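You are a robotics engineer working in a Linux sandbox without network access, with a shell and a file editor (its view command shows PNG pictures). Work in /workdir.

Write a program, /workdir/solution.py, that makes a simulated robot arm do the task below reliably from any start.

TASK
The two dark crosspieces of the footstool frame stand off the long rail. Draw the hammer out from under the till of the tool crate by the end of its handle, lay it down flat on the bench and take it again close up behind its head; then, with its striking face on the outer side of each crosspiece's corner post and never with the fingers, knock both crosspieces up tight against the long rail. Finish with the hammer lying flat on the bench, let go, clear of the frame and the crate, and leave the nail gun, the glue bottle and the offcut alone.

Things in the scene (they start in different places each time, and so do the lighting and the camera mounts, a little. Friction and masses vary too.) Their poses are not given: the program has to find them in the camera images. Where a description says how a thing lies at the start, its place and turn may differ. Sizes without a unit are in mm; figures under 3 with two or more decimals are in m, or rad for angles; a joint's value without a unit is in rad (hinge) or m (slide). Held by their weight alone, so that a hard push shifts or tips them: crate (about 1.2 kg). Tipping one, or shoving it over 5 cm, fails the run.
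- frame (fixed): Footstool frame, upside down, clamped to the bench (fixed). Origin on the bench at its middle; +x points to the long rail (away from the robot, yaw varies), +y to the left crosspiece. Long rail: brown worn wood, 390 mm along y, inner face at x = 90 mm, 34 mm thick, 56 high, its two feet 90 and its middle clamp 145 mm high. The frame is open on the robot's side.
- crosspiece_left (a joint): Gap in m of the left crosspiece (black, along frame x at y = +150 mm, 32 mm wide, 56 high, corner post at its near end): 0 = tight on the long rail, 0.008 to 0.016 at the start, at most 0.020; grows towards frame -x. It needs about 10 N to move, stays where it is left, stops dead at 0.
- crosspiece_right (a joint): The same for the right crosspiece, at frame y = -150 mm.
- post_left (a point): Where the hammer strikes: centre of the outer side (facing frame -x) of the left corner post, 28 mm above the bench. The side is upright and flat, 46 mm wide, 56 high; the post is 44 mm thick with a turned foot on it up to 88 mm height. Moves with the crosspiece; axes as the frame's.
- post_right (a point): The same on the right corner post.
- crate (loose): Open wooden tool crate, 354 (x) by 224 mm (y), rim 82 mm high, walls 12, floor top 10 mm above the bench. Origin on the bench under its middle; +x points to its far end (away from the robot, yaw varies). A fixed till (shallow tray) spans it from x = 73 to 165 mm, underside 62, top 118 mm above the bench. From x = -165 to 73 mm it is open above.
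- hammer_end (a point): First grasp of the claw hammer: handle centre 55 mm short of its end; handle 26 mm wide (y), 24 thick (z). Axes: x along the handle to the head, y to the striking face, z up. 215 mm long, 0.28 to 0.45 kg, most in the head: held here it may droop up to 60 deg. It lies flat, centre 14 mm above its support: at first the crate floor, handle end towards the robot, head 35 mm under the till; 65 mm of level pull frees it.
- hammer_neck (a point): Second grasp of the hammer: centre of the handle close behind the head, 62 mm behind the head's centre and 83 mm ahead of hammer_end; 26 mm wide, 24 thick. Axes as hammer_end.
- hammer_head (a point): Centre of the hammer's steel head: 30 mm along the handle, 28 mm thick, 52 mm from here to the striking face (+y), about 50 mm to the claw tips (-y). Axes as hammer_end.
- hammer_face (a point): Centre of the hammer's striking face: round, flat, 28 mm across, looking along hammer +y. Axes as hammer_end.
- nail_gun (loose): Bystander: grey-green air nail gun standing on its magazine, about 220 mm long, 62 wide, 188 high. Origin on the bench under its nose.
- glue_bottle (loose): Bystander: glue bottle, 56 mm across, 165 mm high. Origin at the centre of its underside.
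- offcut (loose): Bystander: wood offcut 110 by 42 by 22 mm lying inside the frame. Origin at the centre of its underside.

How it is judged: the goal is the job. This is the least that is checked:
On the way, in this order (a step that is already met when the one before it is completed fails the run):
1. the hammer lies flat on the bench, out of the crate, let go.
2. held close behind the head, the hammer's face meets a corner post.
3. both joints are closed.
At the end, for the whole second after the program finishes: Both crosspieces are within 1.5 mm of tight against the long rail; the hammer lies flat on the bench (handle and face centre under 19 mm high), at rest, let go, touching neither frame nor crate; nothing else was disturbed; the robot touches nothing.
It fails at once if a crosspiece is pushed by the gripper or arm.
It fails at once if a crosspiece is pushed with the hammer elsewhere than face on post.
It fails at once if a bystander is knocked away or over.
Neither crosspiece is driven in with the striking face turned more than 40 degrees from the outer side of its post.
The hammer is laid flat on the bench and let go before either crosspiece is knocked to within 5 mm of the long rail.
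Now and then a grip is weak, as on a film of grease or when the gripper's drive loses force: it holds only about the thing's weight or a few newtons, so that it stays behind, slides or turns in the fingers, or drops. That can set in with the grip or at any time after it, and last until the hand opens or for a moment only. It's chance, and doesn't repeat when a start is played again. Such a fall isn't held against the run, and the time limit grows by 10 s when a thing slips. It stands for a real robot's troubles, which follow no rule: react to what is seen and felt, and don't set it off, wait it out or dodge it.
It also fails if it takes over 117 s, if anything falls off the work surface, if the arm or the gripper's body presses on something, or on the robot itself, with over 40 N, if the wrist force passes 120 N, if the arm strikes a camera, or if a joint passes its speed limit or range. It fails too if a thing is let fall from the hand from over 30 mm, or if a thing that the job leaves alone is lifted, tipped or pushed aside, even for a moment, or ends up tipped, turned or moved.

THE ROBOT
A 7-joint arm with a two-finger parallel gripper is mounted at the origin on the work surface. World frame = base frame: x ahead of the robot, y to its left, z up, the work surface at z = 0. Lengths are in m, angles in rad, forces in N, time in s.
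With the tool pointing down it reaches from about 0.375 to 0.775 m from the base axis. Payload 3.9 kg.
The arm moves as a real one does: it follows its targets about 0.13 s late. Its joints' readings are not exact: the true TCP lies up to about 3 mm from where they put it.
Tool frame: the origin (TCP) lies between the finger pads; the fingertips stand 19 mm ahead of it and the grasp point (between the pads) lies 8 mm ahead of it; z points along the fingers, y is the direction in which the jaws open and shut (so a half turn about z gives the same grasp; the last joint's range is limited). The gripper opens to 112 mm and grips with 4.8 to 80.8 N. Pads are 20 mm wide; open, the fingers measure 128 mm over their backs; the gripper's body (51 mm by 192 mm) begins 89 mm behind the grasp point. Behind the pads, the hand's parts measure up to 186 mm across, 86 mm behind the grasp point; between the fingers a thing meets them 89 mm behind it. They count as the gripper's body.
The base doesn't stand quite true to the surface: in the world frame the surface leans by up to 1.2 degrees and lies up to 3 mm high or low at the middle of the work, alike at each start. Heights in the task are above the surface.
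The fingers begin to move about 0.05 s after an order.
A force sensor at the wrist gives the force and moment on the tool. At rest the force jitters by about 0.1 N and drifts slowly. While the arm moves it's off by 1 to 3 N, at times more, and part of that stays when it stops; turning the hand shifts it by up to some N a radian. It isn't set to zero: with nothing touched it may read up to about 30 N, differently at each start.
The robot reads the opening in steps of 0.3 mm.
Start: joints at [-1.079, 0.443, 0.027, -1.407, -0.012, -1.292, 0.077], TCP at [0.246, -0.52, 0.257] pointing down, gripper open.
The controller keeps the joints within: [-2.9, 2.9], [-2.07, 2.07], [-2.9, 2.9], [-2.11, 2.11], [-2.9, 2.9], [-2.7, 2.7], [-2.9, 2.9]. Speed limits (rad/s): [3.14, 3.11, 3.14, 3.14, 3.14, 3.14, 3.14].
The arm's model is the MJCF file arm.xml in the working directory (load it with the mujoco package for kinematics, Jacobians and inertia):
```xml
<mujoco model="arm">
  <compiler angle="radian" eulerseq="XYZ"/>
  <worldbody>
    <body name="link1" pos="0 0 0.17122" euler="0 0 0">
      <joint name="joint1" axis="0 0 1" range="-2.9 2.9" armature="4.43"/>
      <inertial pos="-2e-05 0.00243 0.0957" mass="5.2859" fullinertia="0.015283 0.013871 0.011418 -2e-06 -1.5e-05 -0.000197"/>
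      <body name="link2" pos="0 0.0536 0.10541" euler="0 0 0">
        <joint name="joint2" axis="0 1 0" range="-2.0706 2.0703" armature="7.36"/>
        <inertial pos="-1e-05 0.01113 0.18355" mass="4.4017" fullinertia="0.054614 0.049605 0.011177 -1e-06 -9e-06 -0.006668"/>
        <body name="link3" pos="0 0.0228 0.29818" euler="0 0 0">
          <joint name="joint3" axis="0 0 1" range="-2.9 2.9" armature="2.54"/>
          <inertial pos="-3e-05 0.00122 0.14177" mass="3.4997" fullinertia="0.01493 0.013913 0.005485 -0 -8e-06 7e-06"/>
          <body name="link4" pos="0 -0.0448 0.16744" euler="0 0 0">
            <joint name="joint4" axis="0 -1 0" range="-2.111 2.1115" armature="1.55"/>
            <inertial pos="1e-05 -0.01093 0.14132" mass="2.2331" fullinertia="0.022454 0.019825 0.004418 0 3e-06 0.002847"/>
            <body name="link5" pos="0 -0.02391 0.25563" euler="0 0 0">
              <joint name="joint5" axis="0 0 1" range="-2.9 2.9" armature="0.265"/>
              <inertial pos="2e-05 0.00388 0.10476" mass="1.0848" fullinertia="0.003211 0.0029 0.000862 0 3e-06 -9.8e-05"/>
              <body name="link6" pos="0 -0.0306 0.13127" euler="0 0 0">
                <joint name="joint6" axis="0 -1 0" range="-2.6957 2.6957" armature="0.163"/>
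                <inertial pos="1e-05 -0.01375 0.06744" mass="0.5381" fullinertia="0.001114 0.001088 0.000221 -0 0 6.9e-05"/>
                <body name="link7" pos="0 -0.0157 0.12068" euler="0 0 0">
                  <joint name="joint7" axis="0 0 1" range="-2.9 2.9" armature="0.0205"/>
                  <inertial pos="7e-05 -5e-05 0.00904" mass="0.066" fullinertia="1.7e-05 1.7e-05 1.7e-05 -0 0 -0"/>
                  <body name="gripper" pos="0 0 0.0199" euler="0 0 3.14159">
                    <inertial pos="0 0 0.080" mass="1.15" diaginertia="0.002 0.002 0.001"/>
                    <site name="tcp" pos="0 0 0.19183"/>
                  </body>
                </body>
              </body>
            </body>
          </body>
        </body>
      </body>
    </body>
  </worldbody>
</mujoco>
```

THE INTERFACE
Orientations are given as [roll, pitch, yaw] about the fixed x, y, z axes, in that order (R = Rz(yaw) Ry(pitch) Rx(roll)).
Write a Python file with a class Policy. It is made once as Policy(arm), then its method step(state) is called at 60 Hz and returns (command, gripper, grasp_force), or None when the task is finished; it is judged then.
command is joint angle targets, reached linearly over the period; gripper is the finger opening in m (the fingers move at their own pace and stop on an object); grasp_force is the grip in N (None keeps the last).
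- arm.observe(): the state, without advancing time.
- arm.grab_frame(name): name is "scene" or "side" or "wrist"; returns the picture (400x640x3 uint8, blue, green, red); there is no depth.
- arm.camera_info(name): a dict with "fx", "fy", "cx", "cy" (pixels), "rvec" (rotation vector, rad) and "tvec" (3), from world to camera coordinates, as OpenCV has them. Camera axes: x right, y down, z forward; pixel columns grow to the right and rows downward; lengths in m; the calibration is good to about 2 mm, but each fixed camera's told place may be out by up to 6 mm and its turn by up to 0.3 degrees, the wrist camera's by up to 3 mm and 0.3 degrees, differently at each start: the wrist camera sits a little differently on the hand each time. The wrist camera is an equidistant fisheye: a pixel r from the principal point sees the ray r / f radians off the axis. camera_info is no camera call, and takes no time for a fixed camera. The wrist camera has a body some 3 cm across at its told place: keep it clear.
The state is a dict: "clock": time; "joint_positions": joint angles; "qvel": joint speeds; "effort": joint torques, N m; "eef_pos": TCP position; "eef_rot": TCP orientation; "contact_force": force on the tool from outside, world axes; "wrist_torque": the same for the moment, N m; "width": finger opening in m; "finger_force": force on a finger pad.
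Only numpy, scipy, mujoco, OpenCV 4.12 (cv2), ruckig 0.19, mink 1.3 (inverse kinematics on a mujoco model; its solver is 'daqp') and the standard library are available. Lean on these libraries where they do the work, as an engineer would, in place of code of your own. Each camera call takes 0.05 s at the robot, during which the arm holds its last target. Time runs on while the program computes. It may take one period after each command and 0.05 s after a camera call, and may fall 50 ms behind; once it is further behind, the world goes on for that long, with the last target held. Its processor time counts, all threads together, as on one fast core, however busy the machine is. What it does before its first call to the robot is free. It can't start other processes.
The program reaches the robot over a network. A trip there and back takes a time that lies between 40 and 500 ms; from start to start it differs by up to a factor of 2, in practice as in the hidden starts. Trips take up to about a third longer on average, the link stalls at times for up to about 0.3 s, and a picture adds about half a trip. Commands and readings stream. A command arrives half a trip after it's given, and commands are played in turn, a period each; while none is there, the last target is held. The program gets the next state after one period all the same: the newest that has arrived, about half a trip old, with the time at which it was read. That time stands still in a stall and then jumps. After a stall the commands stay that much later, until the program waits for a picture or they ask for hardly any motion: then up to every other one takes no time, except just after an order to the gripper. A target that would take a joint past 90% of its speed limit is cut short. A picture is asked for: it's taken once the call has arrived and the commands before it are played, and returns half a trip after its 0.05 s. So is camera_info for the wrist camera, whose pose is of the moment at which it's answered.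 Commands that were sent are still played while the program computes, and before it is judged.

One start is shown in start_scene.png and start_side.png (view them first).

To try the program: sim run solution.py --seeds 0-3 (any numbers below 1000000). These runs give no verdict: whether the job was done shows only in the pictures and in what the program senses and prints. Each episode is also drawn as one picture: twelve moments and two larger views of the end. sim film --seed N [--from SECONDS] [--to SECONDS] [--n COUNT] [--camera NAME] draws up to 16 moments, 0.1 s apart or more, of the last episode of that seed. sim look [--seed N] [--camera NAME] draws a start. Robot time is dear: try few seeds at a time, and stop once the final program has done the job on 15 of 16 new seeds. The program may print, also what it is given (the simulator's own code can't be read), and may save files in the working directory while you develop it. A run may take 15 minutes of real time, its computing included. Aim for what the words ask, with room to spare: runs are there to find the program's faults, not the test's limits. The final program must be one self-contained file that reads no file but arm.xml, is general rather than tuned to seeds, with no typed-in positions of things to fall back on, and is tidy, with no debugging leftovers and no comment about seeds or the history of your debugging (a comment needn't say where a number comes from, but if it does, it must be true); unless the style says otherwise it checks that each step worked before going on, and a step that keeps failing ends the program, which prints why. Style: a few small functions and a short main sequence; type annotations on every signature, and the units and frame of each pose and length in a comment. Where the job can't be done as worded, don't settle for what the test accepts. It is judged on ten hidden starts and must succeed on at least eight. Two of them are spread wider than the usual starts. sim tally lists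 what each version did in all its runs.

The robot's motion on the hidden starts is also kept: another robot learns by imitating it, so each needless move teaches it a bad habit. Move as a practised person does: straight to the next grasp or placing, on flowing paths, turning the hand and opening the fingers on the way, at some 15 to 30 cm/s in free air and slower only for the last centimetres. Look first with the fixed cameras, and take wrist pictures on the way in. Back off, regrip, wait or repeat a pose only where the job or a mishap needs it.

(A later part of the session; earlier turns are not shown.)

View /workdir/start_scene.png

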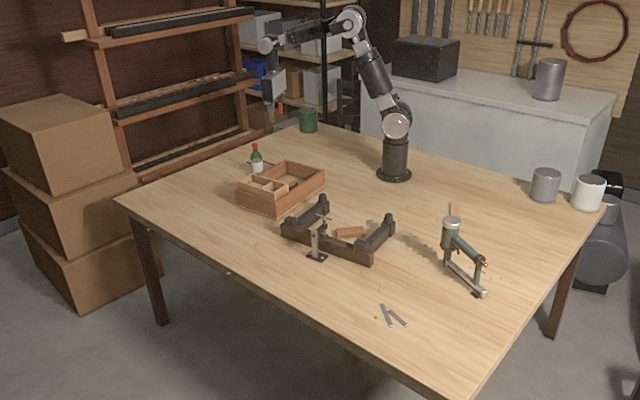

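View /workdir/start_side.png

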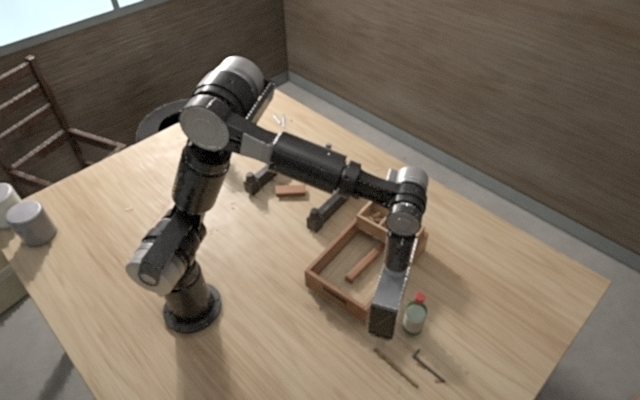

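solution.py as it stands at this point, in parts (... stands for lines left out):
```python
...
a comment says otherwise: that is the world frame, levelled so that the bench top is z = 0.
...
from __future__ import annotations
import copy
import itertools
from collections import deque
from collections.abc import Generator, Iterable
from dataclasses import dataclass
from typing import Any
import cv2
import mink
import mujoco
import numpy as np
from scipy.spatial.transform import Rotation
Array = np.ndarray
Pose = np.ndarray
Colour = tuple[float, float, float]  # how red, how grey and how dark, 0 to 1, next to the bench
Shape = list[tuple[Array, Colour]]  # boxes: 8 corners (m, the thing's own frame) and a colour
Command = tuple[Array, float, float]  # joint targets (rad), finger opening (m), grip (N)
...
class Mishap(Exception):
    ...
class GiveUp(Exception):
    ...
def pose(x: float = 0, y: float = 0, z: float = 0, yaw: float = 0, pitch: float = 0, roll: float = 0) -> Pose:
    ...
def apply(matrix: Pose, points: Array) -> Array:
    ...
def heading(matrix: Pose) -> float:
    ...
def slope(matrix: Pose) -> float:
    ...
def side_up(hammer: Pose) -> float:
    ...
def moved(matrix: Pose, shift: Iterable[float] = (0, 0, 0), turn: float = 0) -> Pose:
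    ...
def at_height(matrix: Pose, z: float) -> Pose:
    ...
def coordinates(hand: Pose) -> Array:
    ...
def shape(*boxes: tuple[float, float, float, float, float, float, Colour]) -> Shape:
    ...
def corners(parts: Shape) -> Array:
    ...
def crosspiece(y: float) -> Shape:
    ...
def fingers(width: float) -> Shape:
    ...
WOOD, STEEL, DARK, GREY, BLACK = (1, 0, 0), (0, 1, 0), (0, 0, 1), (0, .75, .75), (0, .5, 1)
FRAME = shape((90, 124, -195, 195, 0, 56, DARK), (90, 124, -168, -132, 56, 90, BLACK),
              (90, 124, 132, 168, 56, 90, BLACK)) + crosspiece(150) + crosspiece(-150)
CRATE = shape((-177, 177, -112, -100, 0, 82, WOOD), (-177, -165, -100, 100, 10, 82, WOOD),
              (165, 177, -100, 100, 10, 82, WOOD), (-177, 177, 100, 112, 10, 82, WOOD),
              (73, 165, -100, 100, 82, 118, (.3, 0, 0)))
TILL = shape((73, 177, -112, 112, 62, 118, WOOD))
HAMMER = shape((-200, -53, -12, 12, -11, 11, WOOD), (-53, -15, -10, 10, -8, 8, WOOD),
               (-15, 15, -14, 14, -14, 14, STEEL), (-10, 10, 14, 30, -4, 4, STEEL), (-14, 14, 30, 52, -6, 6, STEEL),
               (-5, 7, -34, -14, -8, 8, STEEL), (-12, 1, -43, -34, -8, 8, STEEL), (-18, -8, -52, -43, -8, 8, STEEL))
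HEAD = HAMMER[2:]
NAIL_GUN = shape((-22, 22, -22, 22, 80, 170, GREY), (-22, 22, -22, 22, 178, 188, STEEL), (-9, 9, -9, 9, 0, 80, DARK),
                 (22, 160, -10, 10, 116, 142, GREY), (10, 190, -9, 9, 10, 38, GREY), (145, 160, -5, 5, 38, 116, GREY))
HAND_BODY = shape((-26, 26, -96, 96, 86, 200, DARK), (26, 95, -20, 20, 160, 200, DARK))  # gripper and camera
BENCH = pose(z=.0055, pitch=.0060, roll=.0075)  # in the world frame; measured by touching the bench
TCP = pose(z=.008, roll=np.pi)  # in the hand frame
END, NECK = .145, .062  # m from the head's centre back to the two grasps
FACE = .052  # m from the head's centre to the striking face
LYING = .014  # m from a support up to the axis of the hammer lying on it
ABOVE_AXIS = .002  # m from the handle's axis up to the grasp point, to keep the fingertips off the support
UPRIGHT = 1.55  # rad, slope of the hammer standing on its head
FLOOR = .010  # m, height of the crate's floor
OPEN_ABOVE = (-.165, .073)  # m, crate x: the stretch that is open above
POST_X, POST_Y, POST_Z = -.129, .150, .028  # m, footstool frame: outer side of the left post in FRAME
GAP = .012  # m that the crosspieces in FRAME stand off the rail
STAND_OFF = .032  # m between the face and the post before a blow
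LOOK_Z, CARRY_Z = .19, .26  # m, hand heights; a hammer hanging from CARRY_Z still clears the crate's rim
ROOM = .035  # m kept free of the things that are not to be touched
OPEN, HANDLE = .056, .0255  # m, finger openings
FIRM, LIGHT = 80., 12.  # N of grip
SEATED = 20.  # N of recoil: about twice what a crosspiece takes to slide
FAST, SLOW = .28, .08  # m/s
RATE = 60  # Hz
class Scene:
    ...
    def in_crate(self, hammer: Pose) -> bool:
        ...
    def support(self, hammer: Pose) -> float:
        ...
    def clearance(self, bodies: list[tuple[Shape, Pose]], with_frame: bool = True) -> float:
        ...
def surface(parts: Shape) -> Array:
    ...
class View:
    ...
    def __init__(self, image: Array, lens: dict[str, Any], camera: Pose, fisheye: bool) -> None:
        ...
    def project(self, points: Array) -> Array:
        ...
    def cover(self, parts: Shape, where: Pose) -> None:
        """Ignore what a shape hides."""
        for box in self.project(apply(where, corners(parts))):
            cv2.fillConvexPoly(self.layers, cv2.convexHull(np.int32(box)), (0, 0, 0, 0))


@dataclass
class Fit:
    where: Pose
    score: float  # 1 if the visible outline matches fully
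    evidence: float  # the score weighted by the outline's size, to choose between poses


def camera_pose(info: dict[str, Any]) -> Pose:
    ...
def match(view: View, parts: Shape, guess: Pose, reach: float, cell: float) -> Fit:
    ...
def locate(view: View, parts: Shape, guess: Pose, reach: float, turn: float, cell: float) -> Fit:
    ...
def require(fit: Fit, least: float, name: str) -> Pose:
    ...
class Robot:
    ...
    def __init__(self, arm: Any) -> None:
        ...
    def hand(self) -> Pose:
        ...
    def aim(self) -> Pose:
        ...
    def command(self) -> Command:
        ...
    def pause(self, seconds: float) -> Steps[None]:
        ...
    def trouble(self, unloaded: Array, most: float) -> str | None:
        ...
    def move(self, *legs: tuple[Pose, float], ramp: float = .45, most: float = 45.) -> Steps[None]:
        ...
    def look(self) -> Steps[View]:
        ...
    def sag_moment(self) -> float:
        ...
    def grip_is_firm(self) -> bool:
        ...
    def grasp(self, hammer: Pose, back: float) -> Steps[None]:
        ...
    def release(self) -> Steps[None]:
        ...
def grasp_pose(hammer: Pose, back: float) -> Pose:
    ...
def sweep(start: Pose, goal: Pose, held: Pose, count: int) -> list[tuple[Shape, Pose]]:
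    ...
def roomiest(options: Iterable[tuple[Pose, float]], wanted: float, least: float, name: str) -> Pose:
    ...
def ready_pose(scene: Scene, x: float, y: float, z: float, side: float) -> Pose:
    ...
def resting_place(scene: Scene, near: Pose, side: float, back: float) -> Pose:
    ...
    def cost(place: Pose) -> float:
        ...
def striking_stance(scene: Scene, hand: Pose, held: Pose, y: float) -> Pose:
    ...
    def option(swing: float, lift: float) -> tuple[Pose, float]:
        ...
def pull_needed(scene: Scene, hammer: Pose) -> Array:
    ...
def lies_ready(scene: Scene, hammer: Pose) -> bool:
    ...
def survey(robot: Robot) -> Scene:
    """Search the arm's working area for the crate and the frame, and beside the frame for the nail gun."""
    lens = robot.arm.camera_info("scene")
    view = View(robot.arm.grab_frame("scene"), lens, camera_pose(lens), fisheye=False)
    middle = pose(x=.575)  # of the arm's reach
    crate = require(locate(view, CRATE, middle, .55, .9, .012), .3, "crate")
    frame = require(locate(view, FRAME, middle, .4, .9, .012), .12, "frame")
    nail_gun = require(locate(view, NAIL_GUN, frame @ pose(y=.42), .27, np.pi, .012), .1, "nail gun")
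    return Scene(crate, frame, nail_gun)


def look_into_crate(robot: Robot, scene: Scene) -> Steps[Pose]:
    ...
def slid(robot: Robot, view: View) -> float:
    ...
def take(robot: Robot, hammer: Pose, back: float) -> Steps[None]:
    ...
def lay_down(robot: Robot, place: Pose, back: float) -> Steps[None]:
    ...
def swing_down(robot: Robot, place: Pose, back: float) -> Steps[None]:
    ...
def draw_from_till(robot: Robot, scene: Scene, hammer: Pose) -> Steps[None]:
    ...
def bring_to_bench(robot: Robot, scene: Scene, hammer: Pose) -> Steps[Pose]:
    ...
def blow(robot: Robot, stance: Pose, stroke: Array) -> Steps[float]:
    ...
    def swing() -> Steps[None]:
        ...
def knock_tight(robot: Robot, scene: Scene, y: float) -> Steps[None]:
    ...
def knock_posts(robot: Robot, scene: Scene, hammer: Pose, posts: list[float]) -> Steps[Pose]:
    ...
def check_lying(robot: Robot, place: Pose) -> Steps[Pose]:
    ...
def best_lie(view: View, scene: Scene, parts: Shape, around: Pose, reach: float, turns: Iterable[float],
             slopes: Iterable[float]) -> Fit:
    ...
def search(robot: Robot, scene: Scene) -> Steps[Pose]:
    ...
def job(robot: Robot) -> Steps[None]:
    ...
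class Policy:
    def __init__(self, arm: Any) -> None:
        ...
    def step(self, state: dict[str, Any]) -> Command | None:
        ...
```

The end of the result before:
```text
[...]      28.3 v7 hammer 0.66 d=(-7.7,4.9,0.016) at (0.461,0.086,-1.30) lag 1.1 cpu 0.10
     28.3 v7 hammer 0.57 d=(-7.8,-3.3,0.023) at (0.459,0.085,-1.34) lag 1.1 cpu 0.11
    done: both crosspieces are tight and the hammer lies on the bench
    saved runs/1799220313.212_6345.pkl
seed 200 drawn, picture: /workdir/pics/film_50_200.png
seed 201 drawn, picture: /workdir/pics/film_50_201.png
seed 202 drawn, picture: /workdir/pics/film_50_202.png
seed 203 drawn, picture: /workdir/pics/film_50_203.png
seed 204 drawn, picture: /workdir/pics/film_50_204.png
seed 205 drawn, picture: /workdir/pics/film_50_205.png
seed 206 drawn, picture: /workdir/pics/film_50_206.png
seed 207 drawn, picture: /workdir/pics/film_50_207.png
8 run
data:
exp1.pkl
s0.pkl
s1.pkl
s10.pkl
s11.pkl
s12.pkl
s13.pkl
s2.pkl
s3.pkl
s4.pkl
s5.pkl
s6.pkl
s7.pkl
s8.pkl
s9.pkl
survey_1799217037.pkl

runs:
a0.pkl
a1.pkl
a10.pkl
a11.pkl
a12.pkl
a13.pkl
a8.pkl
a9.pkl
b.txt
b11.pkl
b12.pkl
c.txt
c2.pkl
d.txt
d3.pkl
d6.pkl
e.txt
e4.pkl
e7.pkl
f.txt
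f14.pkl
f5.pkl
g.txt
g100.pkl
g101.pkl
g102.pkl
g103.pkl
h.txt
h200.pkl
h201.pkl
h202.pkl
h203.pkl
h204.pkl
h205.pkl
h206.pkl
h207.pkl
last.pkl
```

```bash
cd /workdir && cat > dev/gun.py <<'P'
import sys,pickle,glob,numpy as np,cv2
sys.path.insert(0,'.');sys.path.insert(0,'dev')
from solution import *
import solution as S
V={}
for f in sorted(glob.glob('runs/[a-z][0-9]*.pkl')):
    R=pickle.load(open(f,'rb')); x=R['views'][0]
    try: V[f[6:-4]]=(x[0],x[1])
    except Exception as e: print(f,e)
d=pickle.load(open('data/s2.pkl','rb')); print(type(d), (d.keys() if isinstance(d,dict) else [type(a) for a in d][:5]))
pickle.dump(V,open('data/V.pkl','wb')); print(V.keys())
P
python dev/gun.py
python - <<'P'
import pickle,cv2,sys
sys.path.insert(0,'/workdir')
import os; os.chdir('/workdir')
from solution import *
R=pickle.load(open('runs/h207.pkl','rb'));x=R['views'][0];v=View(*x[:4])
R2=pickle.load(open('runs/h204.pkl','rb'));y=R2['views'][0];w=View(*y[:4])
cv2.imwrite('m.png',np.vstack([np.hstack([x[0],np.uint8(v.layers[...,:3]*255)]),np.hstack([y[0],np.uint8(w.layers[...,:3]*255)])]))
P
```

View /workdir/m.png

```text
<class 'dict'> dict_keys(['state', 'scene', 'side', 'wrist'])
dict_keys(['0', '1', '10', '11', '12', '13', '8', '9', '2', '3', '6', '4', '7', '14', '5', '100', '101', '102', '103', '200', '201', '202', '203', '204', '205', '206', '207'])
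```

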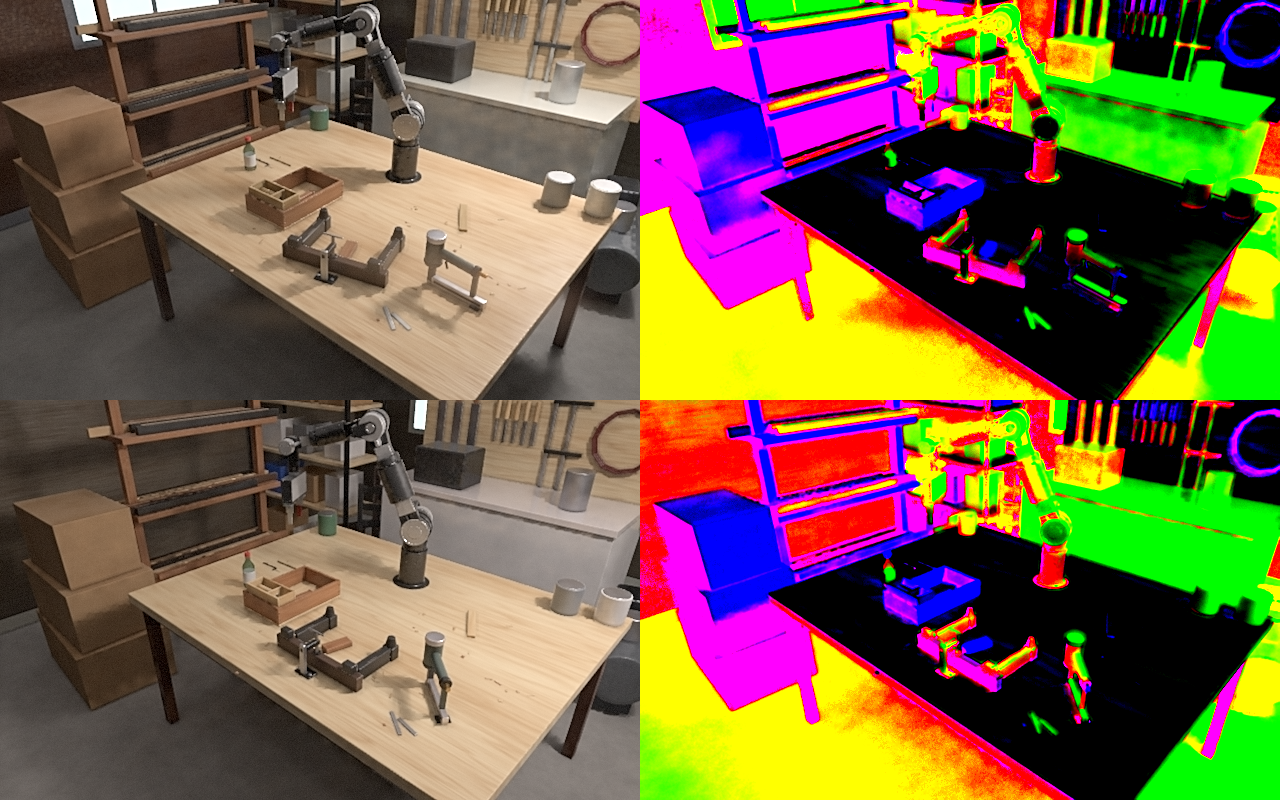

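```bash
cd /workdir && cat > dev/gun2.py <<'P'
import sys,pickle,numpy as np,cv2
sys.path.insert(0,'.');sys.path.insert(0,'dev')
from solution import *
V=pickle.load(open('data/V.pkl','rb'))
for k,(img,lens) in V.items():
    def mk(): return View(img,lens,camera_pose(lens),False)
    v=mk();m=pose(x=.575)
    c=locate(v,CRATE,m,.55,.9,.012);f=locate(v,FRAME,m,.4,.9,.012)
    g=locate(v,NAIL_GUN,f.where@pose(y=.42),.27,np.pi,.012)
    h=locate(v,NAIL_GUN,f.where@pose(x=-.06,y=.37),.15,np.pi,.012)
    w=mk();w.cover(shape((-177,177,-112,112,0,118,WOOD)),c.where);c2=locate(w,CRATE,m,.55,.9,.012)
    w=mk();w.cover(FRAME,f.where);f2=locate(w,FRAME,m,.4,.9,.012)
    w=mk();w.cover(NAIL_GUN,h.where);g2=locate(w,NAIL_GUN,f.where@pose(y=.42),.27,np.pi,.012);h2=locate(w,NAIL_GUN,f.where@pose(x=-.06,y=.37),.15,np.pi,.012)
    L=lambda a:np.round((np.linalg.inv(f.where)@a.where)[:2,3],2)
    print(k,f"crate {c2.evidence/c.evidence:.2f} frame {f.score:.2f} {f2.evidence/f.evidence:.2f} gun wide {g.score:.2f}",L(g),f"rival {g2.evidence/h.evidence:.2f} | narrow {h.score:.2f}",L(h),f"{heading(h.where):.2f} rival {h2.evidence/h.evidence:.2f}",np.round(h.where[:2,3],2))
P
python dev/gun2.py; python - <<'P'
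import pickle,cv2,numpy as np
o=[]
for s in (2,3,5,7):
    d=pickle.load(open(f'/workdir/data/s{s}.pkl','rb')); x=d['side']; o.append(x[0] if isinstance(x,(tuple,list)) else x)
cv2.imwrite('/workdir/m.png',np.vstack([np.hstack(o[:2]),np.hstack(o[2:])]))
P
```

View /workdir/m.png

```text
0 crate 0.33 frame 0.50 0.42 gun wide 0.41 [0.01 0.33] rival 1.01 | narrow 0.41 [0.   0.33] 0.88 rival 0.33 [0.57 0.53]
1 crate 0.36 frame 0.60 0.51 gun wide 0.61 [0.03 0.34] rival 0.57 | narrow 0.61 [0.03 0.34] 0.96 rival 0.54 [0.54 0.49]
10 crate 0.31 frame 0.44 0.53 gun wide 0.34 [-0.19  0.44] rival 0.43 | narrow 0.34 [-0.19  0.44] 1.50 rival 0.28 [0.56 0.52]
11 crate 0.35 frame 0.65 0.34 gun wide 0.49 [-0.03  0.23] rival 0.46 | narrow 0.50 [-0.03  0.23] 1.13 rival 0.50 [0.55 0.44]
12 crate 0.29 frame 0.57 0.53 gun wide 0.54 [-0.11  0.26] rival 0.76 | narrow 0.54 [-0.11  0.26] 1.26 rival 0.40 [0.49 0.5 ]
13 crate 0.27 frame 0.71 0.40 gun wide 0.55 [-0.16  0.36] rival 0.47 | narrow 0.55 [-0.16  0.35] 1.16 rival 0.41 [0.58 0.5 ]
8 crate 0.31 frame 0.53 0.43 gun wide 0.36 [-0.05  0.4 ] rival 0.35 | narrow 0.36 [-0.04  0.4 ] 1.31 rival 0.40 [0.56 0.5 ]
9 crate 0.31 frame 0.67 0.41 gun wide 0.44 [-0.01  0.34] rival 0.47 | narrow 0.44 [-0.01  0.34] 1.57 rival 0.57 [0.57 0.55]
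2 crate 0.29 frame 0.70 0.38 gun wide 0.64 [-0.05  0.33] rival 0.43 | narrow 0.64 [-0.05  0.33] 0.83 rival 0.46 [0.61 0.53]
3 crate 0.30 frame 0.69 0.40 gun wide 0.53 [0.02 0.37] rival 0.46 | narrow 0.54 [0.02 0.37] 1.24 rival 0.47 [0.56 0.54]
6 crate 0.28 frame 0.57 0.38 gun wide 0.45 [-0.11  0.42] rival 0.35 | narrow 0.45 [-0.11  0.42] 1.13 rival 0.28 [0.53 0.46]
4 crate 0.36 frame 0.51 0.41 gun wide 0.36 [-0.09  0.38] rival 0.48 | narrow 0.36 [-0.1   0.38] 1.31 rival 0.40 [0.6  0.57]
7 crate 0.21 frame 0.62 0.41 gun wide 0.48 [-0.05  0.3 ] rival 0.88 | narrow 0.48 [-0.05  0.29] 1.44 rival 0.40 [0.59 0.52]
14 crate 0.27 frame 0.26 0.70 gun wide 0.37 [0.05 0.39] rival 1.11 | narrow 0.37 [0.04 0.39] 0.97 rival 0.24 [0.55 0.57]
5 crate 0.26 frame 0.63 0.46 gun wide 0.63 [-0.05  0.4 ] rival 0.47 | narrow 0.62 [-0.06  0.4 ] 0.75 rival 0.46 [0.56 0.56]
100 crate 0.27 frame 0.73 0.27 gun wide 0.66 [-0.1   0.27] rival 0.32 | narrow 0.64 [-0.09  0.27] 1.01 rival 0.29 [0.57 0.49]
101 crate 0.27 frame 0.73 0.35 gun wide 0.58 [-0.19  0.38] rival 0.36 | narrow 0.58 [-0.19  0.38] 1.16 rival 0.33 [0.58 0.5 ]
102 crate 0.30 frame 0.70 0.35 gun wide 0.58 [0.  0.3] rival 0.40 | narrow 0.59 [0.  0.3] 1.39 rival 0.37 [0.61 0.49]
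103 crate 0.32 frame 0.69 0.40 gun wide 0.48 [0.01 0.31] rival 0.57 | narrow 0.48 [0.01 0.31] 1.29 rival 0.59 [0.56 0.49]
200 crate 0.30 frame 0.68 0.38 gun wide 0.51 [-0.11  0.4 ] rival 0.34 | narrow 0.51 [-0.12  0.4 ] 1.20 rival 0.36 [0.57 0.53]
201 crate 0.32 frame 0.74 0.34 gun wide 0.61 [-0.12  0.34] rival 0.42 | narrow 0.61 [-0.12  0.33] 0.97 rival 0.39 [0.55 0.46]
202 crate 0.33 frame 0.67 0.36 gun wide 0.55 [0.03 0.29] rival 0.50 | narrow 0.56 [0.03 0.29] 1.12 rival 0.48 [0.54 0.49]
203 crate 0.34 frame 0.68 0.41 gun wide 0.60 [-0.15  0.37] rival 0.35 | narrow 0.59 [-0.15  0.37] 1.11 rival 0.42 [0.62 0.48]
204 crate 0.30 frame 0.69 0.30 gun wide 0.63 [-0.1   0.32] rival 0.36 | narrow 0.63 [-0.1   0.33] 0.77 rival 0.36 [0.6 0.5]
205 crate 0.31 frame 0.70 0.37 gun wide 0.44 [-0.11  0.32] rival 0.63 | narrow 0.44 [-0.11  0.32] 1.50 rival 0.51 [0.58 0.46]
206 crate 0.25 frame 0.52 0.42 gun wide 0.47 [-0.05  0.36] rival 0.49 | narrow 0.47 [-0.05  0.36] 0.73 rival 0.28 [0.58 0.51]
207 crate 0.33 frame 0.53 0.38 gun wide 0.41 [-0.13  0.78] rival 1.25 | narrow 0.30 [0.01 0.31] 1.46 rival 0.36 [0.57 0.52]
```

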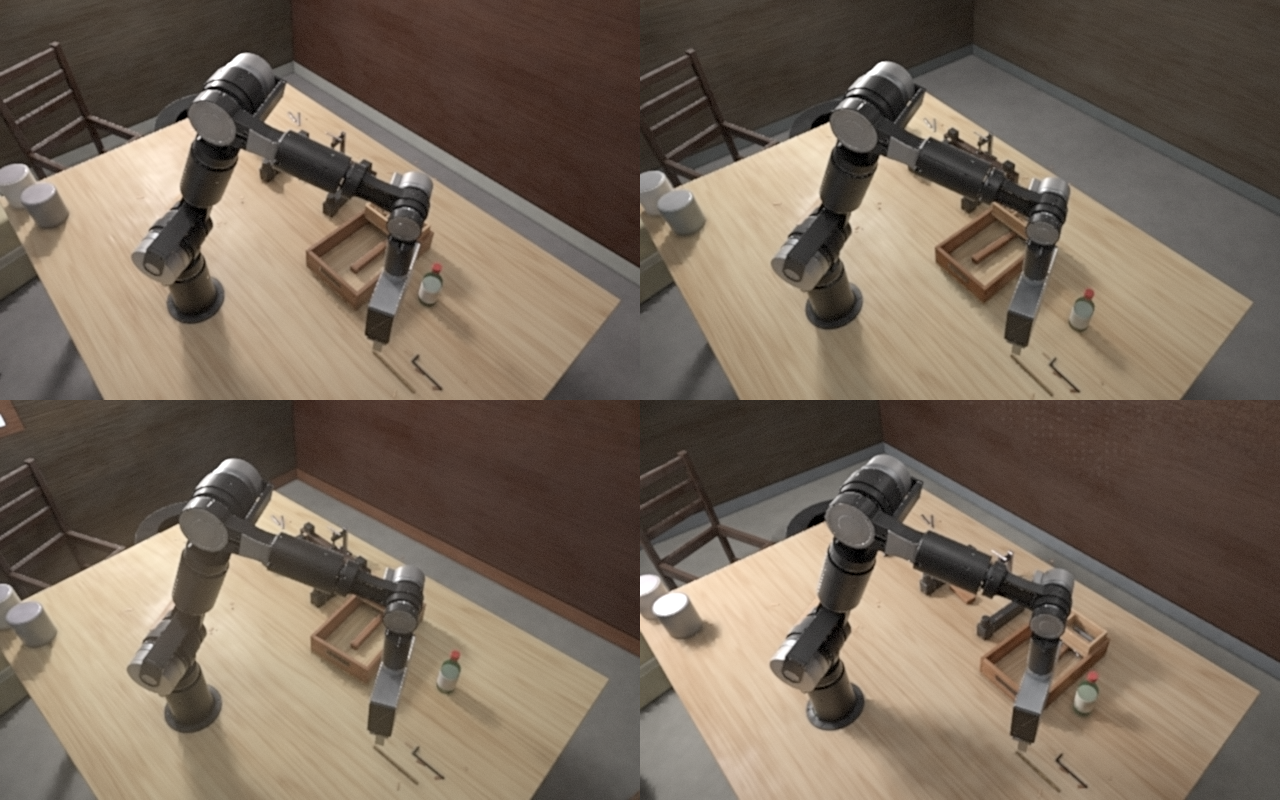

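```bash
cd /workdir && cp solution.py dev/solution_h.py && python - <<'P'
s=open('solution.py').read()
s=s.replace('''            cv2.fillConvexPoly(self.layers, cv2.convexHull(np.int32(box)), (0, 0, 0, 0))
''','''            cv2.fillConvexPoly(self.layers, cv2.convexHull(np.int32(box)), (0, 0, 0, 0))

    def cover_room(self) -> None:
        """Ignore all around the bench, which is the largest patch that is neither red, grey nor dark."""
        plain = np.uint8(self.layers[..., :3].max(axis=2) < .8)
        plain = cv2.morphologyEx(plain, cv2.MORPH_OPEN, np.ones((9, 9), np.uint8))
        patches, _ = cv2.findContours(plain, cv2.RETR_EXTERNAL, cv2.CHAIN_APPROX_SIMPLE)
        bench = cv2.fillConvexPoly(np.zeros_like(plain), cv2.convexHull(max(patches, key=cv2.contourArea)), 1)
        self.layers[bench == 0] = 0
''')
s=s.replace('''    middle = pose(x=.575)''','''    view.cover_room()
    middle = pose(x=.575)''')
open('solution.py','w').write(s)
g=open('dev/gun2.py').read()
g=g.replace("def mk(): return View(img,lens,camera_pose(lens),False)","def mk():\n        v=View(img,lens,camera_pose(lens),False);v.cover_room();return v")
g=g.replace("for k,(img","O=[]\nfor k,(img")
g+="""    O.append(cv2.resize(np.uint8(img*(.25+.75*v.layers[...,3:])),(320,200),interpolation=cv2.INTER_AREA))
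while len(O)%6:O.append(O[0]*0)
cv2.imwrite('m.png',np.vstack([np.hstack(O[i:i+6]) for i in range(0,len(O),6)]))
"""
open('dev/gun2.py','w').write(g)
P
python dev/gun2.py
```

View /workdir/m.png

```text
0 crate 0.18 frame 0.50 0.42 gun wide 0.41 [0.01 0.33] rival 0.35 | narrow 0.41 [0.   0.33] 0.88 rival 0.33 [0.57 0.53]
1 crate 0.36 frame 0.60 0.51 gun wide 0.61 [0.03 0.34] rival 0.57 | narrow 0.61 [0.03 0.34] 0.96 rival 0.54 [0.54 0.49]
10 crate 0.26 frame 0.44 0.54 gun wide 0.34 [-0.19  0.44] rival 0.43 | narrow 0.34 [-0.19  0.44] 1.50 rival 0.28 [0.56 0.52]
11 crate 0.22 frame 0.65 0.34 gun wide 0.49 [-0.03  0.23] rival 0.46 | narrow 0.50 [-0.03  0.23] 1.13 rival 0.50 [0.55 0.44]
12 crate 0.29 frame 0.57 0.54 gun wide 0.54 [-0.11  0.26] rival 0.44 | narrow 0.54 [-0.11  0.26] 1.26 rival 0.40 [0.49 0.5 ]
13 crate 0.27 frame 0.71 0.41 gun wide 0.55 [-0.16  0.36] rival 0.47 | narrow 0.55 [-0.16  0.35] 1.16 rival 0.41 [0.58 0.5 ]
8 crate 0.27 frame 0.53 0.43 gun wide 0.36 [-0.05  0.4 ] rival 0.35 | narrow 0.36 [-0.04  0.4 ] 1.31 rival 0.40 [0.56 0.5 ]
9 crate 0.25 frame 0.67 0.41 gun wide 0.44 [-0.01  0.34] rival 0.47 | narrow 0.44 [-0.01  0.34] 1.57 rival 0.57 [0.57 0.55]
2 crate 0.29 frame 0.70 0.38 gun wide 0.64 [-0.05  0.33] rival 0.43 | narrow 0.64 [-0.05  0.33] 0.83 rival 0.46 [0.61 0.53]
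3 crate 0.30 frame 0.69 0.41 gun wide 0.53 [0.02 0.37] rival 0.46 | narrow 0.54 [0.02 0.37] 1.24 rival 0.47 [0.56 0.54]
6 crate 0.28 frame 0.57 0.47 gun wide 0.45 [-0.11  0.42] rival 0.35 | narrow 0.45 [-0.11  0.42] 1.13 rival 0.28 [0.53 0.46]
4 crate 0.36 frame 0.51 0.41 gun wide 0.36 [-0.09  0.38] rival 0.40 | narrow 0.36 [-0.1   0.38] 1.31 rival 0.40 [0.6  0.57]
7 crate 0.21 frame 0.62 0.44 gun wide 0.48 [-0.05  0.3 ] rival 0.42 | narrow 0.48 [-0.05  0.29] 1.44 rival 0.40 [0.59 0.52]
14 crate 0.27 frame 0.26 0.70 gun wide 0.37 [0.05 0.39] rival 0.27 | narrow 0.37 [0.04 0.39] 0.97 rival 0.24 [0.55 0.57]
5 crate 0.24 frame 0.63 0.46 gun wide 0.63 [-0.05  0.4 ] rival 0.47 | narrow 0.62 [-0.06  0.4 ] 0.75 rival 0.46 [0.56 0.56]
100 crate 0.27 frame 0.73 0.38 gun wide 0.66 [-0.1   0.27] rival 0.32 | narrow 0.64 [-0.09  0.27] 1.01 rival 0.29 [0.57 0.49]
101 crate 0.22 frame 0.73 0.35 gun wide 0.58 [-0.19  0.38] rival 0.36 | narrow 0.58 [-0.19  0.38] 1.16 rival 0.33 [0.58 0.5 ]
102 crate 0.21 frame 0.70 0.35 gun wide 0.58 [0.  0.3] rival 0.40 | narrow 0.59 [0.  0.3] 1.39 rival 0.37 [0.61 0.49]
103 crate 0.32 frame 0.69 0.42 gun wide 0.48 [0.01 0.31] rival 0.57 | narrow 0.48 [0.01 0.31] 1.29 rival 0.59 [0.56 0.49]
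200 crate 0.30 frame 0.68 0.38 gun wide 0.51 [-0.11  0.4 ] rival 0.34 | narrow 0.51 [-0.12  0.4 ] 1.20 rival 0.36 [0.57 0.53]
201 crate 0.29 frame 0.74 0.35 gun wide 0.61 [-0.12  0.34] rival 0.42 | narrow 0.61 [-0.12  0.33] 0.97 rival 0.39 [0.55 0.46]
202 crate 0.28 frame 0.67 0.36 gun wide 0.55 [0.03 0.29] rival 0.50 | narrow 0.56 [0.03 0.29] 1.12 rival 0.48 [0.54 0.49]
203 crate 0.29 frame 0.68 0.42 gun wide 0.60 [-0.15  0.37] rival 0.35 | narrow 0.59 [-0.15  0.37] 1.11 rival 0.42 [0.62 0.48]
204 crate 0.29 frame 0.69 0.30 gun wide 0.63 [-0.1   0.32] rival 0.36 | narrow 0.63 [-0.1   0.33] 0.77 rival 0.36 [0.6 0.5]
205 crate 0.27 frame 0.70 0.38 gun wide 0.44 [-0.11  0.32] rival 0.63 | narrow 0.44 [-0.11  0.32] 1.50 rival 0.51 [0.58 0.46]
206 crate 0.18 frame 0.52 0.42 gun wide 0.47 [-0.05  0.36] rival 0.31 | narrow 0.47 [-0.05  0.36] 0.73 rival 0.28 [0.58 0.51]
207 crate 0.33 frame 0.53 0.38 gun wide 0.30 [0.01 0.31] rival 0.43 | narrow 0.30 [0.01 0.31] 1.46 rival 0.36 [0.57 0.52]
```

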